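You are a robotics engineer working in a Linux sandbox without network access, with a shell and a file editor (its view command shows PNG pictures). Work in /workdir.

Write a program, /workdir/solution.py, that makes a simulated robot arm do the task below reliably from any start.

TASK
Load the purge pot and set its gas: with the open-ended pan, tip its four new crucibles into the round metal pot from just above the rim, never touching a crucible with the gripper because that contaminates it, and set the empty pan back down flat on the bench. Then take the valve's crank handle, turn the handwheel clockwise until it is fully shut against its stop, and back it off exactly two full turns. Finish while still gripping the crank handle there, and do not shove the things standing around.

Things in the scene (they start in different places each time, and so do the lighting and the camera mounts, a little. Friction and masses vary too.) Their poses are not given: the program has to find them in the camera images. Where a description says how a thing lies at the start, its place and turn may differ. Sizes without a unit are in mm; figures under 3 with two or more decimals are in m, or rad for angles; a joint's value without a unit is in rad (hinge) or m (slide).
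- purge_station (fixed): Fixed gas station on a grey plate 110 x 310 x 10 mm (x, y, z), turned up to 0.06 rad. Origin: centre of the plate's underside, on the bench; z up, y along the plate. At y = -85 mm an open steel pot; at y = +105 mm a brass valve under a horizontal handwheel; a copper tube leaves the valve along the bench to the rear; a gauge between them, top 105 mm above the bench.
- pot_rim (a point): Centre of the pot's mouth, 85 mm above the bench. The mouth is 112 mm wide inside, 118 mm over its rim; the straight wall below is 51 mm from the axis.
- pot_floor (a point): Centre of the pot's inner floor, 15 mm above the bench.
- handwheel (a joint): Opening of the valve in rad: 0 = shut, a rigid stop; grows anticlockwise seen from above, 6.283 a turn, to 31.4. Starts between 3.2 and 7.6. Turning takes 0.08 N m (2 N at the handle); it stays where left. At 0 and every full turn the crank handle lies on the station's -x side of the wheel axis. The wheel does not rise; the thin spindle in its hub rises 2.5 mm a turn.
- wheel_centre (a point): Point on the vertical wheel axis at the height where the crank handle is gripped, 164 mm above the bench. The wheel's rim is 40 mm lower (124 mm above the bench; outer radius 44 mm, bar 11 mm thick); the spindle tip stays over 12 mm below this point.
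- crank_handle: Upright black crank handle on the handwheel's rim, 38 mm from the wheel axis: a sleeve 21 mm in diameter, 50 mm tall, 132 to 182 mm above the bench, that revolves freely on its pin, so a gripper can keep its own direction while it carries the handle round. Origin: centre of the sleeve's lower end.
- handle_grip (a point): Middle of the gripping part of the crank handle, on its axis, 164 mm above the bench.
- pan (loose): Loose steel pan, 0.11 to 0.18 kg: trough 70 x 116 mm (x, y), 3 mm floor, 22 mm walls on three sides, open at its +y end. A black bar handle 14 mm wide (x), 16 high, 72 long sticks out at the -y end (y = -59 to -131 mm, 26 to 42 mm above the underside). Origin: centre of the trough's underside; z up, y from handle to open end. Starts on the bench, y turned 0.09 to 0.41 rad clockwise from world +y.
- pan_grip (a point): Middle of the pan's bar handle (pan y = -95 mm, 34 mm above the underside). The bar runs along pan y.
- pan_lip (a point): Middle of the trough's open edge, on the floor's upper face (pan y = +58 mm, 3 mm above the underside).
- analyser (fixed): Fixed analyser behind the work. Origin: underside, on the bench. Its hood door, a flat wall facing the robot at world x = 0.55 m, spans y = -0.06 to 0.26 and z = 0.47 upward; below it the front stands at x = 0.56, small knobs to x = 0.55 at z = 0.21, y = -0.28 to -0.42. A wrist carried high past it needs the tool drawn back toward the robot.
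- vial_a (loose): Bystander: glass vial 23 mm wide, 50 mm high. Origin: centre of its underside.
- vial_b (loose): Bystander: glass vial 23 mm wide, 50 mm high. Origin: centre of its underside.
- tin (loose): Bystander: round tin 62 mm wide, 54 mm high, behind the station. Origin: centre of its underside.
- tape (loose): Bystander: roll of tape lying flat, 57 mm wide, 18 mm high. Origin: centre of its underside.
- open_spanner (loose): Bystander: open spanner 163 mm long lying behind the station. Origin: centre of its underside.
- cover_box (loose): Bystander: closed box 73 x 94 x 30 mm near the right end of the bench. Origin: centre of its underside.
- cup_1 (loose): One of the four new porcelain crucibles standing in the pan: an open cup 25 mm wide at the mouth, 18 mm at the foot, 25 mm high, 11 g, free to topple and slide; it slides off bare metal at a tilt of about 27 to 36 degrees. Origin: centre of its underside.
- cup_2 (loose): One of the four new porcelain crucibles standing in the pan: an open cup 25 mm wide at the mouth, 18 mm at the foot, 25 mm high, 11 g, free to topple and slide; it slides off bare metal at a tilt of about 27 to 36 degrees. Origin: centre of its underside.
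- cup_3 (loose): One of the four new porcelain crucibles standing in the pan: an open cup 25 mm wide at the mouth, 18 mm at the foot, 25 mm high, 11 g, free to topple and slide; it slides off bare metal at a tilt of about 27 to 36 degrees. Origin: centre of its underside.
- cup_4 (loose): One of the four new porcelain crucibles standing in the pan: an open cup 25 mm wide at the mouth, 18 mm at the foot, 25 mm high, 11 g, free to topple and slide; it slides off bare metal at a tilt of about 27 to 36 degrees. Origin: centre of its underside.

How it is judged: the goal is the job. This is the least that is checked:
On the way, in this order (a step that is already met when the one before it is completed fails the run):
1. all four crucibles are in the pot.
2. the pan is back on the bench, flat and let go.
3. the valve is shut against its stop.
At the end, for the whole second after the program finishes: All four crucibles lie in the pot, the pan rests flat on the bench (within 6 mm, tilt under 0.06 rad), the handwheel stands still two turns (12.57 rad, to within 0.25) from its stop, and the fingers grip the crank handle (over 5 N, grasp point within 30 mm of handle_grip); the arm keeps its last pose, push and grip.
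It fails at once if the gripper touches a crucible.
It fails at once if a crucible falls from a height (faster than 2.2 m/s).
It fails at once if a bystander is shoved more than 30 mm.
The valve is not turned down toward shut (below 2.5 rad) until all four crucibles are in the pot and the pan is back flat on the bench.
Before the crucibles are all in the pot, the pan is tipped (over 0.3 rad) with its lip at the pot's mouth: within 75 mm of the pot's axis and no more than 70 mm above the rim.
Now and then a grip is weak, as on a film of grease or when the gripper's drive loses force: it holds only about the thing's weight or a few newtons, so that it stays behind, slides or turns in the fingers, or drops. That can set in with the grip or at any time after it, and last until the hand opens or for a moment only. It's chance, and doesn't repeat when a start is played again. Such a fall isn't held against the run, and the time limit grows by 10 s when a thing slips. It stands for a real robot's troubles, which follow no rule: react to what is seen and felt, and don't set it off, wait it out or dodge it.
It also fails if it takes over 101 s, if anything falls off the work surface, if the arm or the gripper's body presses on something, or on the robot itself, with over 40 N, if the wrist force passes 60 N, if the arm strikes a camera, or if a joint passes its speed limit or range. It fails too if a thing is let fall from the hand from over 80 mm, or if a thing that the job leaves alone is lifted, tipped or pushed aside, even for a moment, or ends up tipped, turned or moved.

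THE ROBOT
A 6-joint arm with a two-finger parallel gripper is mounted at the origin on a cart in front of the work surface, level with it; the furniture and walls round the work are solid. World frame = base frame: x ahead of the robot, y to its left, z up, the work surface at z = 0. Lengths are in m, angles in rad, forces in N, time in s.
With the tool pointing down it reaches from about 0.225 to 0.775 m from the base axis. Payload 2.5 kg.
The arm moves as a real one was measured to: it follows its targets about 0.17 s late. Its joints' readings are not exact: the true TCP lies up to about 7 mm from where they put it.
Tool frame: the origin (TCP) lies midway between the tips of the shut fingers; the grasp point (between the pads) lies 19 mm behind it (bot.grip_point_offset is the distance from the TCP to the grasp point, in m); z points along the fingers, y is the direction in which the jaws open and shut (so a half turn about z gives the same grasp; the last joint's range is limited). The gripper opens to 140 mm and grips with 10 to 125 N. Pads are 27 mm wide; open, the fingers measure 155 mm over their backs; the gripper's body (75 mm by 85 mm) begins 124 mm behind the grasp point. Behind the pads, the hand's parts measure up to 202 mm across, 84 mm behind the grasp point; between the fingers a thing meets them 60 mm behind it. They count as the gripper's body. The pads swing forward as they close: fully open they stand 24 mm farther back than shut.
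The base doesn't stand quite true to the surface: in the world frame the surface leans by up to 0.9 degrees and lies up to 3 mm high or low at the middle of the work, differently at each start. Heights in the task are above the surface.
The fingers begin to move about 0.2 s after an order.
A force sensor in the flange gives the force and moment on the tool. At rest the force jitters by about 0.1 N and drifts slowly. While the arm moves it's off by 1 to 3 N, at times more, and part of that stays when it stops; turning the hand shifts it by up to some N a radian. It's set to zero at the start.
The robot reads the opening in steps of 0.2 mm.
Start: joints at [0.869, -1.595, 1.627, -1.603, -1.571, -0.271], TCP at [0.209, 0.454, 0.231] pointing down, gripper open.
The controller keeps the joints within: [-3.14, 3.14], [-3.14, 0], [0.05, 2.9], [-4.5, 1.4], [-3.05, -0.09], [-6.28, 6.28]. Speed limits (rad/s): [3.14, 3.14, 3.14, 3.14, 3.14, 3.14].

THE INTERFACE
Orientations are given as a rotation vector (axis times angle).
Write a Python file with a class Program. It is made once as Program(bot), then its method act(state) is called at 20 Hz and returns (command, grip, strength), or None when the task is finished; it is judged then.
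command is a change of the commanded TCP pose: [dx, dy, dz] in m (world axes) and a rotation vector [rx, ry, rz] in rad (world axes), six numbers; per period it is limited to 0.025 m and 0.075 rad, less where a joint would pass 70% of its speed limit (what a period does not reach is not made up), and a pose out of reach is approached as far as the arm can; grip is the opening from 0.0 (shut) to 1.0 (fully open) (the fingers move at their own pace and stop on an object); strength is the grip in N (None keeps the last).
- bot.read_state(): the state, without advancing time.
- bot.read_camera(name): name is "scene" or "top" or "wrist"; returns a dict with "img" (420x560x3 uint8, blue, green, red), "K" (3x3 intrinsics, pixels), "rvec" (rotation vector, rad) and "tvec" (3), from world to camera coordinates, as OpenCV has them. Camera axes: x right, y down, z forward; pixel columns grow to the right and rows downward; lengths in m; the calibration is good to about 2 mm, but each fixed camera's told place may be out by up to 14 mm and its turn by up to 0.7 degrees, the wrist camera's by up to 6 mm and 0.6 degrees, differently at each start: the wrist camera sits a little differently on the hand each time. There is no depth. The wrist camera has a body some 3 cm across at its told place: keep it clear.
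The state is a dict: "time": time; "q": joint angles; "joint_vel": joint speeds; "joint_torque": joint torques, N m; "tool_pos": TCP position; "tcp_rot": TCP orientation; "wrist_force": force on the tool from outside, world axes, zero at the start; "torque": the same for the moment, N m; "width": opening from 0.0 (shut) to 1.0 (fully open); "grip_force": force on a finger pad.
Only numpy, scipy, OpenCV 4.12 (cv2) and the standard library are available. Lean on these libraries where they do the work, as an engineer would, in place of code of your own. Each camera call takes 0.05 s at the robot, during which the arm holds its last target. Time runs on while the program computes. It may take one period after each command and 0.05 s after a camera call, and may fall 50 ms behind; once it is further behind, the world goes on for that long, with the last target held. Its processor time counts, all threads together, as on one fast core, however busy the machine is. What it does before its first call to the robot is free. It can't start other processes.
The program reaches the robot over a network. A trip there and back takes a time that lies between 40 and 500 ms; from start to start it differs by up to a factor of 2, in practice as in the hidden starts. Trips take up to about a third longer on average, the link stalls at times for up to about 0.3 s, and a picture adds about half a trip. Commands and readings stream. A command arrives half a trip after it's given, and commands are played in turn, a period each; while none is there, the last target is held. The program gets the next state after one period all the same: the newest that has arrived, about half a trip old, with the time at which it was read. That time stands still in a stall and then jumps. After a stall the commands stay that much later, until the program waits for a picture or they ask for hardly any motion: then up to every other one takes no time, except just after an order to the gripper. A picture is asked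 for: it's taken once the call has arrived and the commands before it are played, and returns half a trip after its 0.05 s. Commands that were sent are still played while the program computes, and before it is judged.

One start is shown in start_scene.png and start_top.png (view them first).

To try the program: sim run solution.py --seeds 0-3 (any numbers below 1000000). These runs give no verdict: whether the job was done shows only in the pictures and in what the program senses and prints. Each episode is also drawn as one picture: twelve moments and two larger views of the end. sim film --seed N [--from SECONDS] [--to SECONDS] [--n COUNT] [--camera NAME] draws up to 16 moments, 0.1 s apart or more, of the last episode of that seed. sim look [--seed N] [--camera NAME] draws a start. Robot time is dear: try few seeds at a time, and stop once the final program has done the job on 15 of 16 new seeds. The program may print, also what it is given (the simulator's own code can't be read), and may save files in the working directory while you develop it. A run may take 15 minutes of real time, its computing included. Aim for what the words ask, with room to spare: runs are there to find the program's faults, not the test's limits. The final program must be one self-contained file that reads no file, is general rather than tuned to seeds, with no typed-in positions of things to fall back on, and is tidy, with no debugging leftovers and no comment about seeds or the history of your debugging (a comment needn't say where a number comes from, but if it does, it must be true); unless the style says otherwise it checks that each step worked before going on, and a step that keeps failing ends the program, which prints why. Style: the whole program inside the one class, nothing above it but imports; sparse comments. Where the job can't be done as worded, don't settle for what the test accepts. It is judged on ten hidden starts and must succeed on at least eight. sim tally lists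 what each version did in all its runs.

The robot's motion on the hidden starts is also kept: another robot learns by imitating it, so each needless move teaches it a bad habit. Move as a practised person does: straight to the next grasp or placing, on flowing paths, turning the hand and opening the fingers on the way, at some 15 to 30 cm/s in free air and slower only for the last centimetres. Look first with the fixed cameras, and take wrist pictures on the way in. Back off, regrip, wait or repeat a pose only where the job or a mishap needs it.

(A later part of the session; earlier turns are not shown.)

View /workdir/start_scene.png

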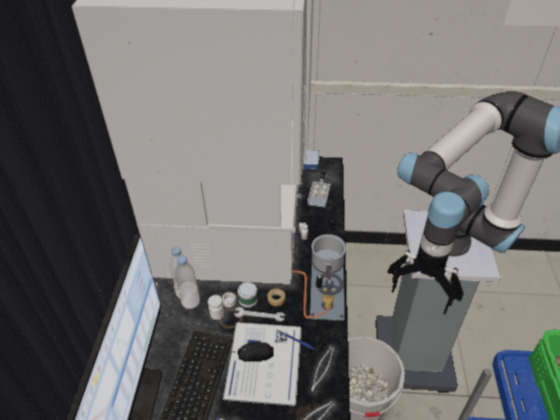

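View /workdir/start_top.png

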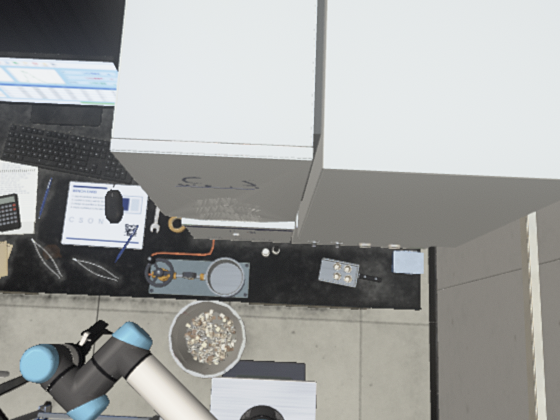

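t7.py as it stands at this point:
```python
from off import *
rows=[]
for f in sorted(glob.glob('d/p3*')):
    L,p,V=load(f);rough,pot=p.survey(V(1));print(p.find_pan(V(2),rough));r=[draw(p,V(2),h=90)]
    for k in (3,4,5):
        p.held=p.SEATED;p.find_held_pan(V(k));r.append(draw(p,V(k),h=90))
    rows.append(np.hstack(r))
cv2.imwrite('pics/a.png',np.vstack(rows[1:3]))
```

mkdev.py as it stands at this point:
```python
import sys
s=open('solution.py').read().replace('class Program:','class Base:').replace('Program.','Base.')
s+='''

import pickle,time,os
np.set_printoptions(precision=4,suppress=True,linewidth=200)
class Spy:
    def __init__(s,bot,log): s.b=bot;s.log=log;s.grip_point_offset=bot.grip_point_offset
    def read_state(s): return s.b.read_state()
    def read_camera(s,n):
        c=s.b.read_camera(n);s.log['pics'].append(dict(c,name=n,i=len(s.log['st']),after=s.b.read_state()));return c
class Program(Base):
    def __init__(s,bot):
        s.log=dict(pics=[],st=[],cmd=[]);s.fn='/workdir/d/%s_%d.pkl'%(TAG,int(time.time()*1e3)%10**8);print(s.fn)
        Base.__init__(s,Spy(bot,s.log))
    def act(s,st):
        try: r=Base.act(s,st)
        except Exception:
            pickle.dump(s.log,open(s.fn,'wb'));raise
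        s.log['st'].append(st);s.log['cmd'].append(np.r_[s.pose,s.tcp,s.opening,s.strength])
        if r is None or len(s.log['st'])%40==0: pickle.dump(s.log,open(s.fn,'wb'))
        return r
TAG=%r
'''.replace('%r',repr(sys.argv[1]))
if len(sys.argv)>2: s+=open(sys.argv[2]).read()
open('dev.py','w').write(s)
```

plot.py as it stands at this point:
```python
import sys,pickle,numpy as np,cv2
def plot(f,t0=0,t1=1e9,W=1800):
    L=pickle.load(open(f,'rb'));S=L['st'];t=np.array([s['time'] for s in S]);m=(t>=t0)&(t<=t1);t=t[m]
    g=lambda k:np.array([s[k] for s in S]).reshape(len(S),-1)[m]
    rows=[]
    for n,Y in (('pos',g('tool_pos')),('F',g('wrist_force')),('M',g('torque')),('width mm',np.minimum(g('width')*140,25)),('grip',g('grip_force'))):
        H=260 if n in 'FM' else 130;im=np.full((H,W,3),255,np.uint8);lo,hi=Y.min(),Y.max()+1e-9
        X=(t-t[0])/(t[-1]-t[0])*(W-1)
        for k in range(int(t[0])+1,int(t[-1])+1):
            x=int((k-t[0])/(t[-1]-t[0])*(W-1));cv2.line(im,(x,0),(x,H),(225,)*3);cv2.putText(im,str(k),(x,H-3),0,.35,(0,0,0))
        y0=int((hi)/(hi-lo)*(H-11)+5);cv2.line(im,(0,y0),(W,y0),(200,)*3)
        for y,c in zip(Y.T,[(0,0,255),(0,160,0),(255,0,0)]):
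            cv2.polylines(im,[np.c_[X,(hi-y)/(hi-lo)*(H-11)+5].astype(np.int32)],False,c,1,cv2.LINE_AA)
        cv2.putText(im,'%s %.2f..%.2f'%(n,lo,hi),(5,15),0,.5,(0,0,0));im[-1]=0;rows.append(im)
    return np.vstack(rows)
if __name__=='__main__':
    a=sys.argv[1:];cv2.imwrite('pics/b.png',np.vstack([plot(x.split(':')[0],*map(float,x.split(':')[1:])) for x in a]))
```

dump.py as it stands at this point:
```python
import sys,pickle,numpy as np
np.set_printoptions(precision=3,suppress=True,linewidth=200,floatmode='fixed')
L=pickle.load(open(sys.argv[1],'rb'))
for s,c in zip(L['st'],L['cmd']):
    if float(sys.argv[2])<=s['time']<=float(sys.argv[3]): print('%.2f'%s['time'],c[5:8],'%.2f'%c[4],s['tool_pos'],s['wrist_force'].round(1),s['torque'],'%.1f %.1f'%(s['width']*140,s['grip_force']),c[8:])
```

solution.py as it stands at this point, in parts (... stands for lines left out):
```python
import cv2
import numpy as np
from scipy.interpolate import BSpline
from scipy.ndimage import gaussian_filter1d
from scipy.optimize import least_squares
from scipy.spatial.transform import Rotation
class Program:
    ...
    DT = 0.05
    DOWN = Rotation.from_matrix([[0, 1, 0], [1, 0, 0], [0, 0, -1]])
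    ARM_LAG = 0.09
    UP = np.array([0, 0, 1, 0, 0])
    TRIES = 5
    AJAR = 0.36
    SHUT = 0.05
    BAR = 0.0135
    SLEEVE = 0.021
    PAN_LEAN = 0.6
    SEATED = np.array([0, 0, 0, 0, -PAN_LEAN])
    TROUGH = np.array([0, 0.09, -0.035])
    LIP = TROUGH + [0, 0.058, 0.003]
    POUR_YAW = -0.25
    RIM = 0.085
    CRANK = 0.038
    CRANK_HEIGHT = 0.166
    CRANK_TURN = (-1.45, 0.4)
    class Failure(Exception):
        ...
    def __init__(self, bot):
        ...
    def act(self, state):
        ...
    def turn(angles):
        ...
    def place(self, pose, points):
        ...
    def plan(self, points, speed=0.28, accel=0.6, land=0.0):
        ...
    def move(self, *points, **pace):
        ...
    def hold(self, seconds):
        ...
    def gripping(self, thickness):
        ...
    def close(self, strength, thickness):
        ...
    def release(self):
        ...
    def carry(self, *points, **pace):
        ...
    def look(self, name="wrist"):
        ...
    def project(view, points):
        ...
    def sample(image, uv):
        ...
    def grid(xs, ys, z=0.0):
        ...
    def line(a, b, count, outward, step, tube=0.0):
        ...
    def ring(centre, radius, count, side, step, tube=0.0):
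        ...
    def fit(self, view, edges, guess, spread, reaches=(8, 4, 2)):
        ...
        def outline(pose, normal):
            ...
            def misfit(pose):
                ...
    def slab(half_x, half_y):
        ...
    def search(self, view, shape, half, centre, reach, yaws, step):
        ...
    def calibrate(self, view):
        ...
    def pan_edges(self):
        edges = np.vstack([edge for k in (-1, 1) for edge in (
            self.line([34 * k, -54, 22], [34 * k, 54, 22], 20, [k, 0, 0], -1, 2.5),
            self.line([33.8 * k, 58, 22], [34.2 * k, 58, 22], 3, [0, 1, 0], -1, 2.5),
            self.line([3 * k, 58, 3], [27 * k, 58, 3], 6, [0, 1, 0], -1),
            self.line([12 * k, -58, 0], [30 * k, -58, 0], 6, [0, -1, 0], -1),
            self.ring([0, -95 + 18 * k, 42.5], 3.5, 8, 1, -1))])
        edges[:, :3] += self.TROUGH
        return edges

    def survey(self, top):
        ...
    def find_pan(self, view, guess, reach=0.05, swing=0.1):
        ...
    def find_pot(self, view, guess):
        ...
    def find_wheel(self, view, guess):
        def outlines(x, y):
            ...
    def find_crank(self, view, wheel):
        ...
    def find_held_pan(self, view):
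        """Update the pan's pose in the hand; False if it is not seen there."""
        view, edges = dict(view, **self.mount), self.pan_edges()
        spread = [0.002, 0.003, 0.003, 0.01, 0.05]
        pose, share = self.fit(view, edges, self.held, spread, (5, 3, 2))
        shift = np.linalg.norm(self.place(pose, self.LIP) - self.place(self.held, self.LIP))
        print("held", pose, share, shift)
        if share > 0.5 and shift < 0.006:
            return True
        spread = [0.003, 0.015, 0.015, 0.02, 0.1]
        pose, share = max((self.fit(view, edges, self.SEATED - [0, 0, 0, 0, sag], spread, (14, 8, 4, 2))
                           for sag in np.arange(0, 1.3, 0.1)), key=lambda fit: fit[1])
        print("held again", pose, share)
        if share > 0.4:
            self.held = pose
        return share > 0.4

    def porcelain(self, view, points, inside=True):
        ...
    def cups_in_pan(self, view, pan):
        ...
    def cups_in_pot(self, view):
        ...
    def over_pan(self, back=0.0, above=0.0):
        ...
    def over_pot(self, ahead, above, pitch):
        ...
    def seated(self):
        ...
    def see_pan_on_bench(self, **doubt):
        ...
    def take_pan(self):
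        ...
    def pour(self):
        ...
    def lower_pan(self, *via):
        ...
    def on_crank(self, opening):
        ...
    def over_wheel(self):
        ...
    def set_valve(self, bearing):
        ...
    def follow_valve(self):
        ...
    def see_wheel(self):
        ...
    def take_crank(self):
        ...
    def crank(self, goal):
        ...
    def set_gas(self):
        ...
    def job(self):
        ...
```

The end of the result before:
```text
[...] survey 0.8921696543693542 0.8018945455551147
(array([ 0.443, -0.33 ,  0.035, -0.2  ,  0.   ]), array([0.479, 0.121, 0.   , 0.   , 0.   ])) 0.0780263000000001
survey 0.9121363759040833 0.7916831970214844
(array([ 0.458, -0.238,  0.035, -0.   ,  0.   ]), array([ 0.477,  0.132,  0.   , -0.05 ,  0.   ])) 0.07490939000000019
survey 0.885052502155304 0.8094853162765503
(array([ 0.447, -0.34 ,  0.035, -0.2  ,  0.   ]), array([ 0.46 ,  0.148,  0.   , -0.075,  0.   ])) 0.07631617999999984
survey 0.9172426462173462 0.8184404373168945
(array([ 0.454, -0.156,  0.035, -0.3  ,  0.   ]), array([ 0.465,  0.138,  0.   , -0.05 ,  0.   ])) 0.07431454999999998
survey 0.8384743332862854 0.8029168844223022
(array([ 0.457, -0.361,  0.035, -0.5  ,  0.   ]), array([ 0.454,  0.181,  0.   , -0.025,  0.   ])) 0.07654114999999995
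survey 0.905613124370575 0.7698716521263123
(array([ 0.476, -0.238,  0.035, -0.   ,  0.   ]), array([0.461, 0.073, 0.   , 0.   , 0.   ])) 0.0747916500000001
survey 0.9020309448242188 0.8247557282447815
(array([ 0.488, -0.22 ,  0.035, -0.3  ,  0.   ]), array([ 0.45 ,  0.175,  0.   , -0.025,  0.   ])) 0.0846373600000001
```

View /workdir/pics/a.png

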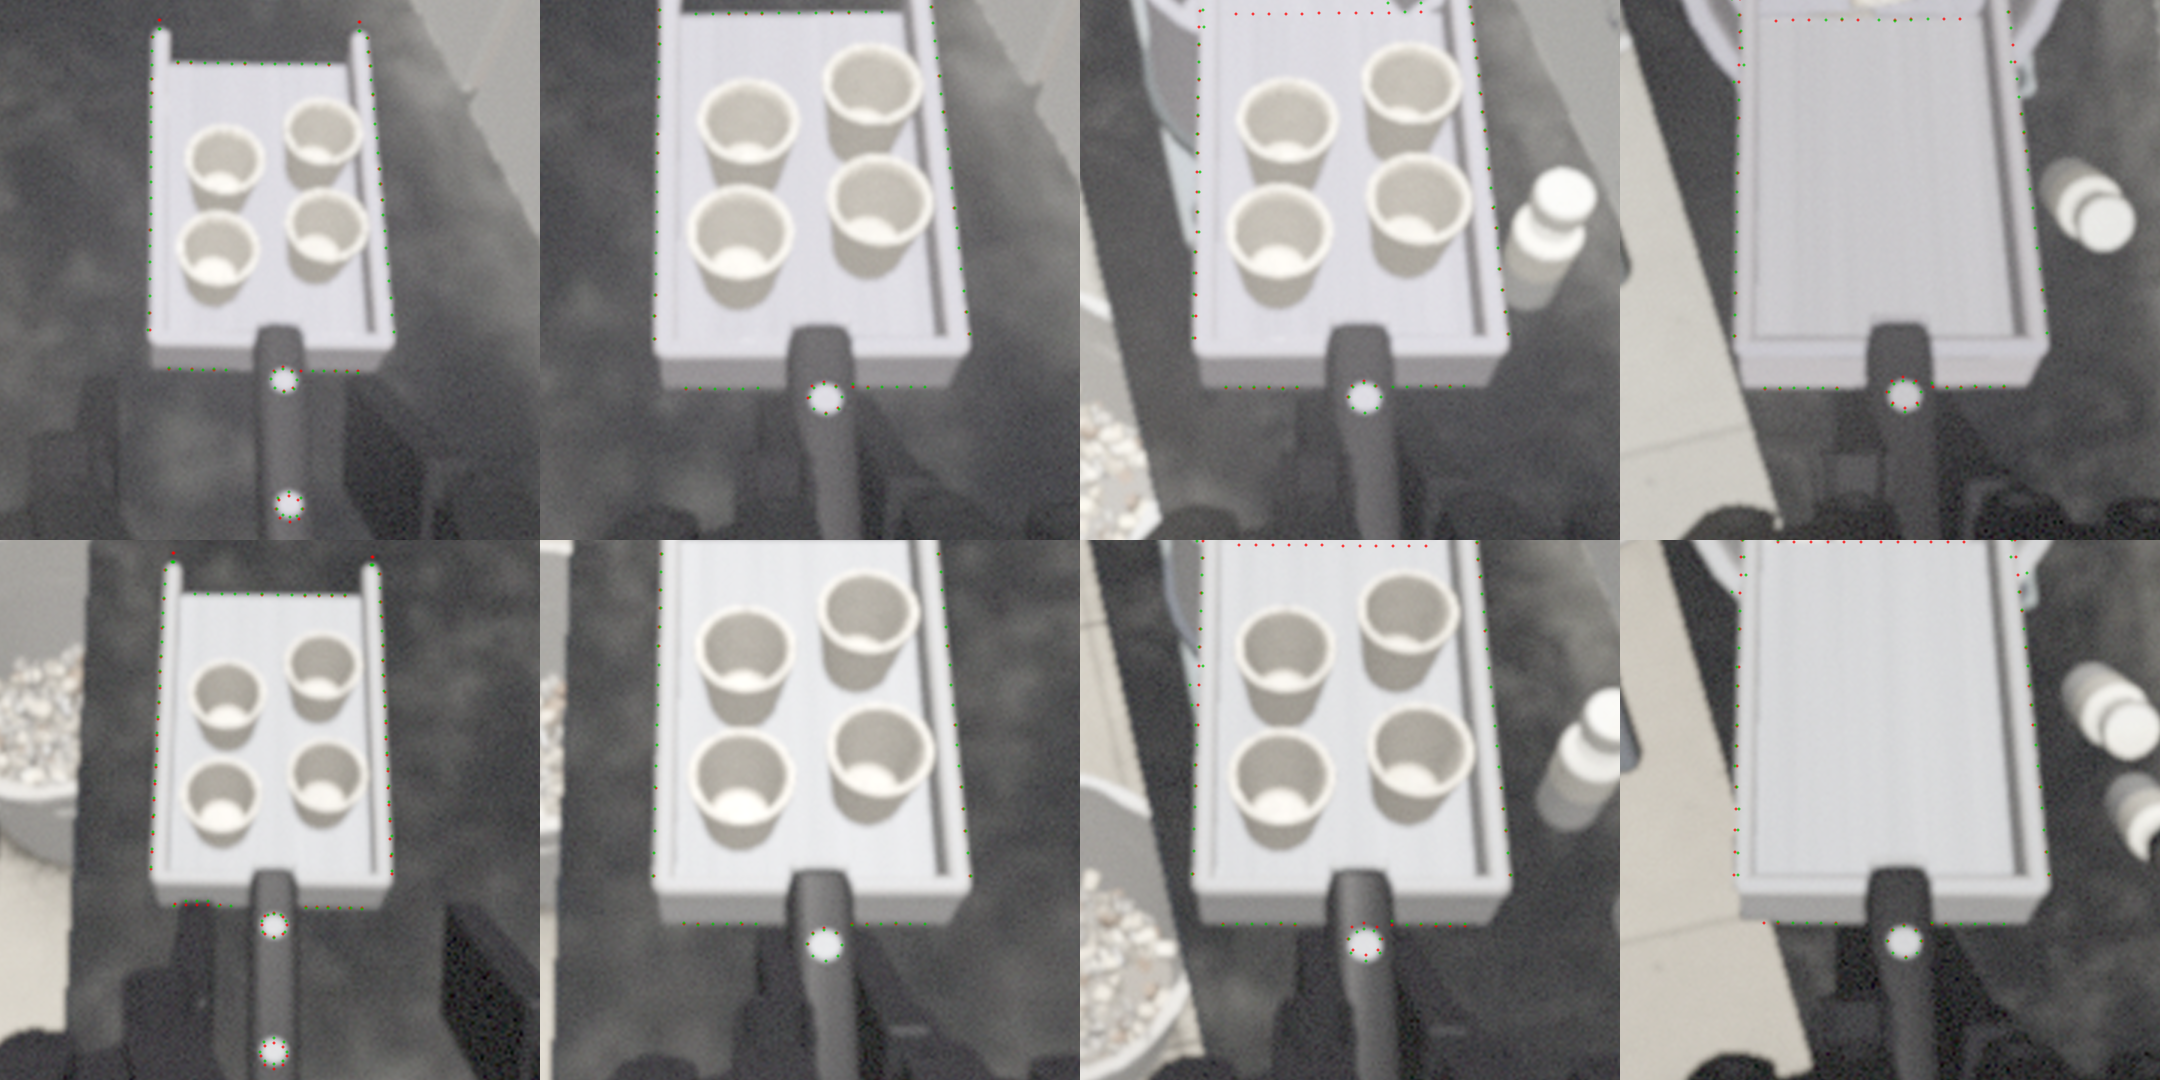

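```bash
cd /workdir; sed -i 's/\[33.8 \* k, 58, 22\], \[34.2 \* k, 58, 22\]/[33.8 * k, 55, 22], [34.2 * k, 55, 22]/; s/shift < 0.006/shift < 0.008/' solution.py; python3 t7.py | grep -v survey | head -8; python3 mkdev.py p4; sim run dev.py --seeds 5-10
```

```text
(array([ 0.4466, -0.3179,  0.0248, -0.1665,  0.0083]), np.float64(0.8953488372093024))
held [ 0.0008 -0.0008 -0.0016  0.0008 -0.5874] 0.9069767441860465 0.0009782554225087913
held [ 0.0008 -0.0005 -0.0013  0.0014 -0.5916] 0.7441860465116279 0.0008412138913672403
held [ 0.0006 -0.0001 -0.0014  0.0024 -0.6197] 0.6511627906976745 0.0041646259761031305
(array([ 0.4662, -0.1632,  0.0355, -0.323 , -0.0016]), np.float64(0.9302325581395349))
held [ 0.0007  0.0005 -0.001   0.0039 -0.5999] 0.872093023255814 0.0011157158909425736
held [ 0.0009  0.0003 -0.0018  0.0032 -0.6011] 0.7325581395348837 0.00199062142382972
held [ 0.0007  0.0009 -0.0013  0.0014 -0.624 ] 0.7093023255813954 0.004166767561109288
seed 5: ran (27.26 s, 0.08 s of it while the program computed)
  peaks (forces smoothed over 0.04 s; joint_speed as a share of its limit): {'wrist_N': 19.93, 'joint_speed': 0.51}
  printed:
    /workdir/d/p4_20196895.pkl
    survey 0.8388054966926575 0.8030651807785034
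    pan [ 0.454  -0.3569  0.0248 -0.5957  0.0035] 0.8837209302325582 4.78 4.075
    held [ 0.0008  0.002  -0.0016  0.0039 -0.598 ] 0.8023255813953488 0.0026538662896312746
    held [ 0.0007  0.0018 -0.001   0.001  -0.6017] 0.7209302325581395 0.002066308231474171
    pot [ 0.454   0.1812 -0.0031 -0.025  -0.    ] [ 0.0035 -0.0034  0.0071 -0.     -0.    ] 0.7333333333333333 5.251666666666667 8.2917
    held [ 0.0012  0.0011 -0.0027  0.0046 -0.62  ] 0.5581395348837209 0.004985235623570664
    left 0.0 5.248333333333333 10.5583
    pan [ 0.4561 -0.3555  0.0251 -0.5937  0.0019] 0.8604651162790697 0.06666666666666667 13.8917
    wheel [ 0.4589  0.3733  0.0005 -0.     -0.    ] [ 0.0002  0.0022  0.0036 -0.     -0.    ] 0.8166666666666667 17.6667
    crank 1.0 0.039925737862094766 5.106658
    valve 3.411403276296605 3.1156601244242954
    stop -0.018792280325100386 21.375
    end -0.022221553255221238 [ 0.4589  0.3734  0.0005 -0.     -0.    ] 25.875
seed 6: ran (27.06 s, 0.08 s of it while the program computed)
  peaks (forces smoothed over 0.04 s; joint_speed as a share of its limit): {'wrist_N': 22.08, 'joint_speed': 0.61}
  printed:
    /workdir/d/p4_20196984.pkl
    survey 0.9056007862091064 0.7697625160217285
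    pan [ 0.476  -0.2329  0.0347 -0.0204  0.0065] 0.9418604651162791 4.288333333333333 3.8167
    held [ 0.0006  0.0004 -0.0012  0.0022 -0.5934] 0.9069767441860465 0.0013252885654724028
    held [ 0.0005  0.0006 -0.0015 -0.0012 -0.5991] 0.7441860465116279 0.0016770633077443056
    pot [ 0.465   0.0789  0.0028 -0.     -0.    ] [ 0.004   0.0008  0.0031 -0.     -0.    ] 0.7166666666666667 4.601666666666667 7.4833
    held [ 0.001   0.0001 -0.0025  0.0027 -0.6157] 0.627906976744186 0.00449509916702923
    left 0.0 2.545 9.8167
    pan [ 0.4769 -0.2319  0.0341 -0.0175  0.0099] 0.9069767441860465 0.0 12.5917
    wheel [0.4707 0.2709 0.0015 0.     0.    ] [ 0.0057  0.002  -0.0014  0.      0.    ] 0.7083333333333334 15.95
    crank 1.0 0.03926332686207523 6.4613843
    valve 7.586198269820494 3.1117644589323685
    stop -0.006550455015529977 21.0833
    end -0.014716486472901025 [0.4712 0.2716 0.0015 0.     0.    ] 25.6333
seed 7: ran (26.63 s, 0.08 s of it while the program computed)
  peaks (forces smoothed over 0.04 s; joint_speed as a share of its limit): {'wrist_N': 18.28, 'joint_speed': 0.54}
  printed:
    /workdir/d/p4_20196821.pkl
    survey 0.9018800258636475 0.8251765966415405
    pan [ 0.4834 -0.2199  0.0291 -0.3028  0.0143] 0.9418604651162791 3.8983333333333334 3.75
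    held [ 0.0007  0.0007 -0.0016  0.0028 -0.5833] 0.9069767441860465 0.002507943566656938
    held [ 0.0008  0.0007 -0.002   0.001  -0.5873] 0.7558139534883721 0.002334572665863036
    pot [ 0.4492  0.1731  0.001  -0.025   0.    ] [ 0.0031 -0.0019  0.0069 -0.      0.    ] 0.725 4.613333333333333 7.5
    held [ 0.0014 -0.     -0.0052  0.0011 -0.6092] 0.6046511627906976 0.00641749824305963
    left 0.0 3.0566666666666666 9.825
    pan [ 0.4843 -0.219   0.0289 -0.3034  0.0165] 0.8953488372093024 0.0 12.9583
    wheel [0.4561 0.3658 0.0028 0.     0.    ] [0.0022 0.0028 0.0018 0.     0.    ] 0.7833333333333333 16.55
    crank 1.0 0.03814619401164429 3.150379
    valve 4.525309090602544 3.1056471193712163
    stop -0.012260830629813313 20.7083
    end -0.02660029387596019 [0.4561 0.3662 0.0028 0.     0.    ] 25.2167
seed 8: ran (30.07 s, 0.28 s of it while the program computed)
  peaks (forces smoothed over 0.04 s; joint_speed as a share of its limit): {'wrist_N': 19.61, 'joint_speed': 0.54}
  printed:
    /workdir/d/p4_20197254.pkl
    survey 0.8933072090148926 0.7647023797035217
    pan [ 0.4443 -0.2734  0.0324 -0.553   0.0007] 0.9302325581395349 4.868333333333333 3.9417
    held [ 0.0006  0.0006 -0.0017  0.0027 -0.5966] 0.9418604651162791 0.0016708268917178931
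    held [ 0.0006 -0.0027 -0.0045 -0.0026 -0.6451] 0.6976744186046512 0.011962015967650381
    held again [ 0.0007 -0.0028 -0.0046 -0.0026 -0.6445] 0.6976744186046512
    pot [ 0.4607  0.2042 -0.0012  0.05   -0.    ] [-0.0054  0.0033  0.0014 -0.     -0.    ] 0.75 5.411666666666667 8.3
    held [ 0.001  -0.0035 -0.0059  0.0035 -0.6453] 0.5581395348837209 0.0016118276600729793
    left 0.0 5.3116666666666665 10.8417
    pan [ 0.4441 -0.274   0.0317 -0.5539  0.0066] 0.9069767441860465 0.043333333333333335 15.4083
    wheel [ 0.4554  0.3958 -0.0026 -0.     -0.    ] [ 0.0041  0.0018 -0.0014 -0.     -0.    ] 0.725 19.1083
    crank 1.0 0.03848579952790777 5.2376432
    valve 7.040978724792433 3.1695656122496363
    stop -0.014488331521755882 23.925
    end -0.02179071249315534 [ 0.4551  0.3966 -0.0026 -0.     -0.    ] 28.625
seed 9: ran (24.84 s, 0.09 s of it while the program computed)
  peaks (forces smoothed over 0.04 s; joint_speed as a share of its limit): {'wrist_N': 17.74, 'joint_speed': 0.65}
  printed:
    /workdir/d/p4_20243618.pkl
    survey 0.8989782929420471 0.7884389758110046
    pan [ 0.424  -0.1593  0.032  -0.1533  0.0102] 0.9186046511627907 4.0633333333333335 3.4
    held [ 0.0006  0.0004 -0.0008  0.001  -0.5908] 0.9069767441860465 0.0015330278450383945
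    held [ 0.0007  0.0004 -0.0013  0.0001 -0.5924] 0.7558139534883721 0.0015225267853214669
    pot [ 0.4688  0.1432  0.0004  0.025  -0.    ] [-0.0034  0.0035  0.0034 -0.     -0.    ] 0.7166666666666667 4.598333333333334 6.6917
    held [ 0.001   0.     -0.0024 -0.0011 -0.6147] 0.7093023255813954 0.004387761813315188
    left 0.0 2.805 9.0167
    pan [ 0.425  -0.1586  0.0319 -0.1537  0.0107] 0.9186046511627907 0.0 11.5917
    wheel [ 0.4646  0.3345 -0.0019 -0.     -0.    ] [ 0.0006  0.0014 -0.0022 -0.     -0.    ] 0.7666666666666667 14.6667
    crank 1.0 0.03874318520812754 3.4154403
    valve 6.355334375483441 3.1633767495920537
    stop -0.008248603015918121 18.85
    end -0.016317017119167332 [ 0.4645  0.3355 -0.0019 -0.     -0.    ] 23.45
seed 10: ran (29.91 s, 0.43 s of it while the program computed)
  peaks (forces smoothed over 0.04 s; joint_speed as a share of its limit): {'wrist_N': 22.4, 'joint_speed': 0.56}
  printed:
    /workdir/d/p4_20245725.pkl
    survey 0.9191564321517944 0.8246376514434814
    pan [ 0.4838 -0.2573  0.0321 -0.2002  0.0129] 0.9302325581395349 4.155 3.7083
    held [ 0.0014 -0.0117 -0.0222  0.0167 -0.5103] 0.6046511627906976 0.012631676823483496
    held again [ 0.0005 -0.0103 -0.0153  0.0036 -0.5847] 0.8837209302325582
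    The pan slipped as it was lifted; gripping it again.
    pan [ 0.4849 -0.2552  0.0317 -0.1966  0.0164] 0.8837209302325582 4.475 6.825
    held [ 0.0005  0.0004 -0.0007  0.0041 -0.5868] 0.8953488372093024 0.001927680005961671
    held [ 0.0008 -0.0024 -0.004   0.0018 -0.6136] 0.7209302325581395 0.00669989576948307
    pot [ 0.4609  0.1398  0.0038 -0.05   -0.    ] [-0.0007  0.0006  0.0067 -0.     -0.    ] 0.6916666666666667 4.675 10.0083
    held [ 0.001  -0.0029 -0.0056  0.0033 -0.6253] 0.6162790697674418 0.009990169314960976
    held again [ 0.0011 -0.0028 -0.0056  0.0035 -0.6259] 0.6511627906976745
    left 0.0 4.641666666666667 12.325
    pan [ 0.4841 -0.2571  0.0318 -0.1937  0.0151] 0.9418604651162791 0.0 16.4583
    wheel [ 0.4721  0.3326  0.0019 -0.      0.    ] [ 0.0017  0.0031 -0.002  -0.      0.    ] 0.8 19.9333
    crank 1.0 0.038212610233311635 6.231402
    valve 5.466733796881789 3.0836012729191724
    stop -0.0068447303694787465 23.8917
    end -0.012147671554078698 [ 0.4724  0.3329  0.0019 -0.      0.    ] 28.5333
seed 5 drawn, picture: /workdir/pics/film_23_5.png
seed 6 drawn, picture: /workdir/pics/film_23_6.png
seed 7 drawn, picture: /workdir/pics/film_23_7.png
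seed 8 drawn, picture: /workdir/pics/film_23_8.png
seed 9 drawn, picture: /workdir/pics/film_23_9.png
seed 10 drawn, picture: /workdir/pics/film_23_10.png
6 run
```

```bash
cd /workdir; python3 plot.py d/p4_20197254.pkl:4:16 d/p4_20245725.pkl:4:17; python3 dump.py d/p4_20245725.pkl 4.8 6.9; python3 - <<'E'
import pickle,glob,cv2,numpy as np
r=[];r2=[]
for f in sorted(glob.glob('d/p4*')):
    L=pickle.load(open(f,'rb'));a=L['pics'][-3]['img'][0:240,190:410];r.append(a)
    b=cv2.GaussianBlur(a.astype(np.float32),(0,0),1.2);w=np.log((b[...,2]+b[...,1]+20)/2/(b[...,0]+10));r2.append(cv2.cvtColor(np.clip(128+w*700,0,255).astype(np.uint8),cv2.COLOR_GRAY2BGR))
cv2.imwrite('pics/a.png',cv2.resize(np.vstack([np.hstack(r),np.hstack(r2)]),None,fx=1.5,fy=1.5))
E
```

View /workdir/pics/b.png

View /workdir/pics/a.png

```text
4.83 [ 0.486 -0.247  0.017] 0.60 [ 0.486 -0.248  0.026] [0.100 0.400 0.700] [-1.132  0.229  0.021] 50.4 0.0 [  0.000 100.000]
4.88 [ 0.486 -0.247  0.017] 0.60 [ 0.486 -0.247  0.023] [-0.100  0.800 -0.200] [-1.125  0.216  0.007] 50.4 0.0 [  0.000 100.000]
4.93 [ 0.486 -0.247  0.017] 0.60 [ 0.486 -0.247  0.021] [ 0.200  0.300 -0.200] [-1.128  0.239  0.007] 50.4 0.0 [  0.000 100.000]
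4.98 [ 0.486 -0.247  0.017] 0.60 [ 0.486 -0.247  0.019] [-0.300  0.600 -0.600] [-1.136  0.223  0.024] 50.4 0.0 [  0.000 100.000]
5.03 [ 0.486 -0.247  0.017] 0.60 [ 0.486 -0.247  0.018] [-0.400 -0.100 -0.000] [-1.121  0.221  0.012] 50.4 0.0 [  0.000 100.000]
5.08 [ 0.486 -0.247  0.017] 0.60 [ 0.486 -0.247  0.017] [-0.000  0.500 -0.100] [-1.125  0.224  0.015] 50.4 0.0 [  0.000 100.000]
5.13 [ 0.486 -0.247  0.017] 0.60 [ 0.486 -0.247  0.017] [-0.100  0.400 -0.100] [-1.120  0.215  0.029] 46.3 0.0 [  0.000 100.000]
5.18 [ 0.486 -0.247  0.017] 0.60 [ 0.486 -0.247  0.017] [-0.400  0.300  0.200] [-1.116  0.220  0.011] 34.4 0.0 [  0.000 100.000]
5.23 [ 0.486 -0.247  0.017] 0.60 [ 0.486 -0.247  0.017] [-0.100  0.100  0.200] [-1.113  0.228  0.018] 21.9 0.0 [  0.000 100.000]
5.28 [ 0.486 -0.247  0.017] 0.60 [ 0.486 -0.247  0.017] [-0.700 -0.800  6.800] [-0.059  0.172  0.102] 11.3 89.9 [  0.000 100.000]
5.33 [ 0.486 -0.247  0.019] 0.60 [ 0.486 -0.247  0.017] [-0.700 -0.000  4.300] [-0.286  0.308  0.156] 11.1 97.5 [  0.000 100.000]
5.38 [ 0.486 -0.247  0.023] 0.60 [ 0.486 -0.247  0.017] [-0.600  0.300  4.200] [-0.271  0.317  0.158] 11.1 97.5 [  0.000 100.000]
5.42 [ 0.486 -0.247  0.028] 0.60 [ 0.486 -0.247  0.017] [-0.700  0.200  3.300] [-0.342  0.277  0.124] 11.1 97.5 [  0.000 100.000]
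5.48 [ 0.486 -0.247  0.034] 0.60 [ 0.486 -0.247  0.017] [ 0.300  0.700 -0.500] [-1.171  0.241 -0.004] 11.1 97.7 [  0.000 100.000]
5.53 [ 0.486 -0.247  0.038] 0.60 [ 0.486 -0.247  0.018] [-0.000  0.500 -1.700] [-1.326  0.272 -0.001] 12.5 53.7 [  0.000 100.000]
5.54 [ 0.486 -0.247  0.038] 0.60 [ 0.486 -0.247  0.018] [-0.200  0.300 -1.600] [-1.315  0.273  0.004] 12.8 40.1 [  0.000 100.000]
5.54 [ 0.486 -0.247  0.038] 0.60 [ 0.486 -0.247  0.018] [-0.200  0.300 -1.600] [-1.315  0.273  0.004] 12.8 40.1 [  0.000 100.000]
5.68 [ 0.486 -0.247  0.038] 0.60 [ 0.486 -0.247  0.026] [-0.200  0.200 -0.300] [-1.084  0.336  0.078] 13.9 4.5 [  0.000 100.000]
5.73 [ 0.486 -0.247  0.038] 0.60 [ 0.486 -0.247  0.029] [-0.100  0.400  0.100] [-1.053  0.351  0.069] 13.9 4.1 [  0.000 100.000]
5.78 [ 0.486 -0.247  0.038] 0.60 [ 0.486 -0.247  0.031] [ 0.100  0.500 -0.700] [-1.162  0.289  0.013] 13.9 3.9 [ 0.000 10.000]
6.17 [ 0.486 -0.247  0.037] 0.60 [ 0.486 -0.247  0.038] [ 0.500  0.400 -0.800] [-1.157  0.220 -0.026] 13.7 4.4 [ 0.000 10.000]
6.22 [ 0.485 -0.247  0.035] 0.60 [ 0.486 -0.247  0.038] [0.000 0.800 0.100] [-0.962  0.205 -0.010] 13.2 12.6 [ 0.000 10.000]
6.28 [ 0.485 -0.247  0.035] 0.60 [ 0.486 -0.247  0.038] [0.600 0.100 0.100] [-1.071  0.223 -0.020] 13.2 12.6 [ 0.000 10.000]
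6.33 [ 0.485 -0.247  0.035] 0.60 [ 0.486 -0.247  0.038] [-0.300 -0.700  3.700] [-0.589  0.304  0.119] 13.2 12.9 [ 0.000 10.000]
6.38 [ 0.485 -0.247  0.035] 0.60 [ 0.486 -0.247  0.038] [-0.900 -1.500  9.300] [0.334 0.268 0.244] 13.2 13.4 [ 0.000 10.000]
6.42 [ 0.485 -0.247  0.035] 0.60 [ 0.486 -0.247  0.037] [-1.000 -2.400 10.000] [0.265 0.056 0.061] 13.2 13.5 [ 0.360 10.000]
6.47 [ 0.485 -0.247  0.035] 0.60 [ 0.486 -0.247  0.037] [-0.200 -2.200  9.500] [ 0.134 -0.064 -0.030] 13.2 13.5 [ 0.360 10.000]
6.53 [ 0.485 -0.247  0.035] 0.60 [ 0.486 -0.247  0.036] [-0.000 -2.000  9.500] [ 0.115 -0.086 -0.050] 13.2 13.5 [ 0.360 10.000]
6.58 [ 0.485 -0.247  0.035] 0.60 [ 0.486 -0.247  0.036] [-0.100 -2.000  9.300] [ 0.119 -0.080 -0.058] 13.2 13.5 [ 0.360 10.000]
6.62 [ 0.485 -0.247  0.035] 0.60 [ 0.486 -0.247  0.036] [ 0.000 -1.800  9.500] [ 0.111 -0.076 -0.048] 13.2 13.5 [ 0.360 10.000]
6.67 [ 0.485 -0.247  0.035] 0.60 [ 0.486 -0.247  0.036] [-0.000 -1.900  9.400] [ 0.119 -0.075 -0.040] 13.2 13.5 [ 0.360 10.000]
6.72 [ 0.485 -0.247  0.035] 0.60 [ 0.486 -0.247  0.036] [ 0.500  0.300 -0.100] [-1.142  0.195  0.005] 17.3 0.0 [ 0.360 10.000]
6.78 [ 0.485 -0.247  0.035] 0.60 [ 0.485 -0.247  0.035] [-0.200  0.300 -0.200] [-1.118  0.236  0.020] 29.4 0.0 [ 0.360 10.000]
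6.83 [ 0.486 -0.247  0.034] 0.60 [ 0.485 -0.247  0.035] [-0.200  0.500  0.000] [-1.103  0.224  0.019] 41.9 0.0 [ 0.360 10.000]
```

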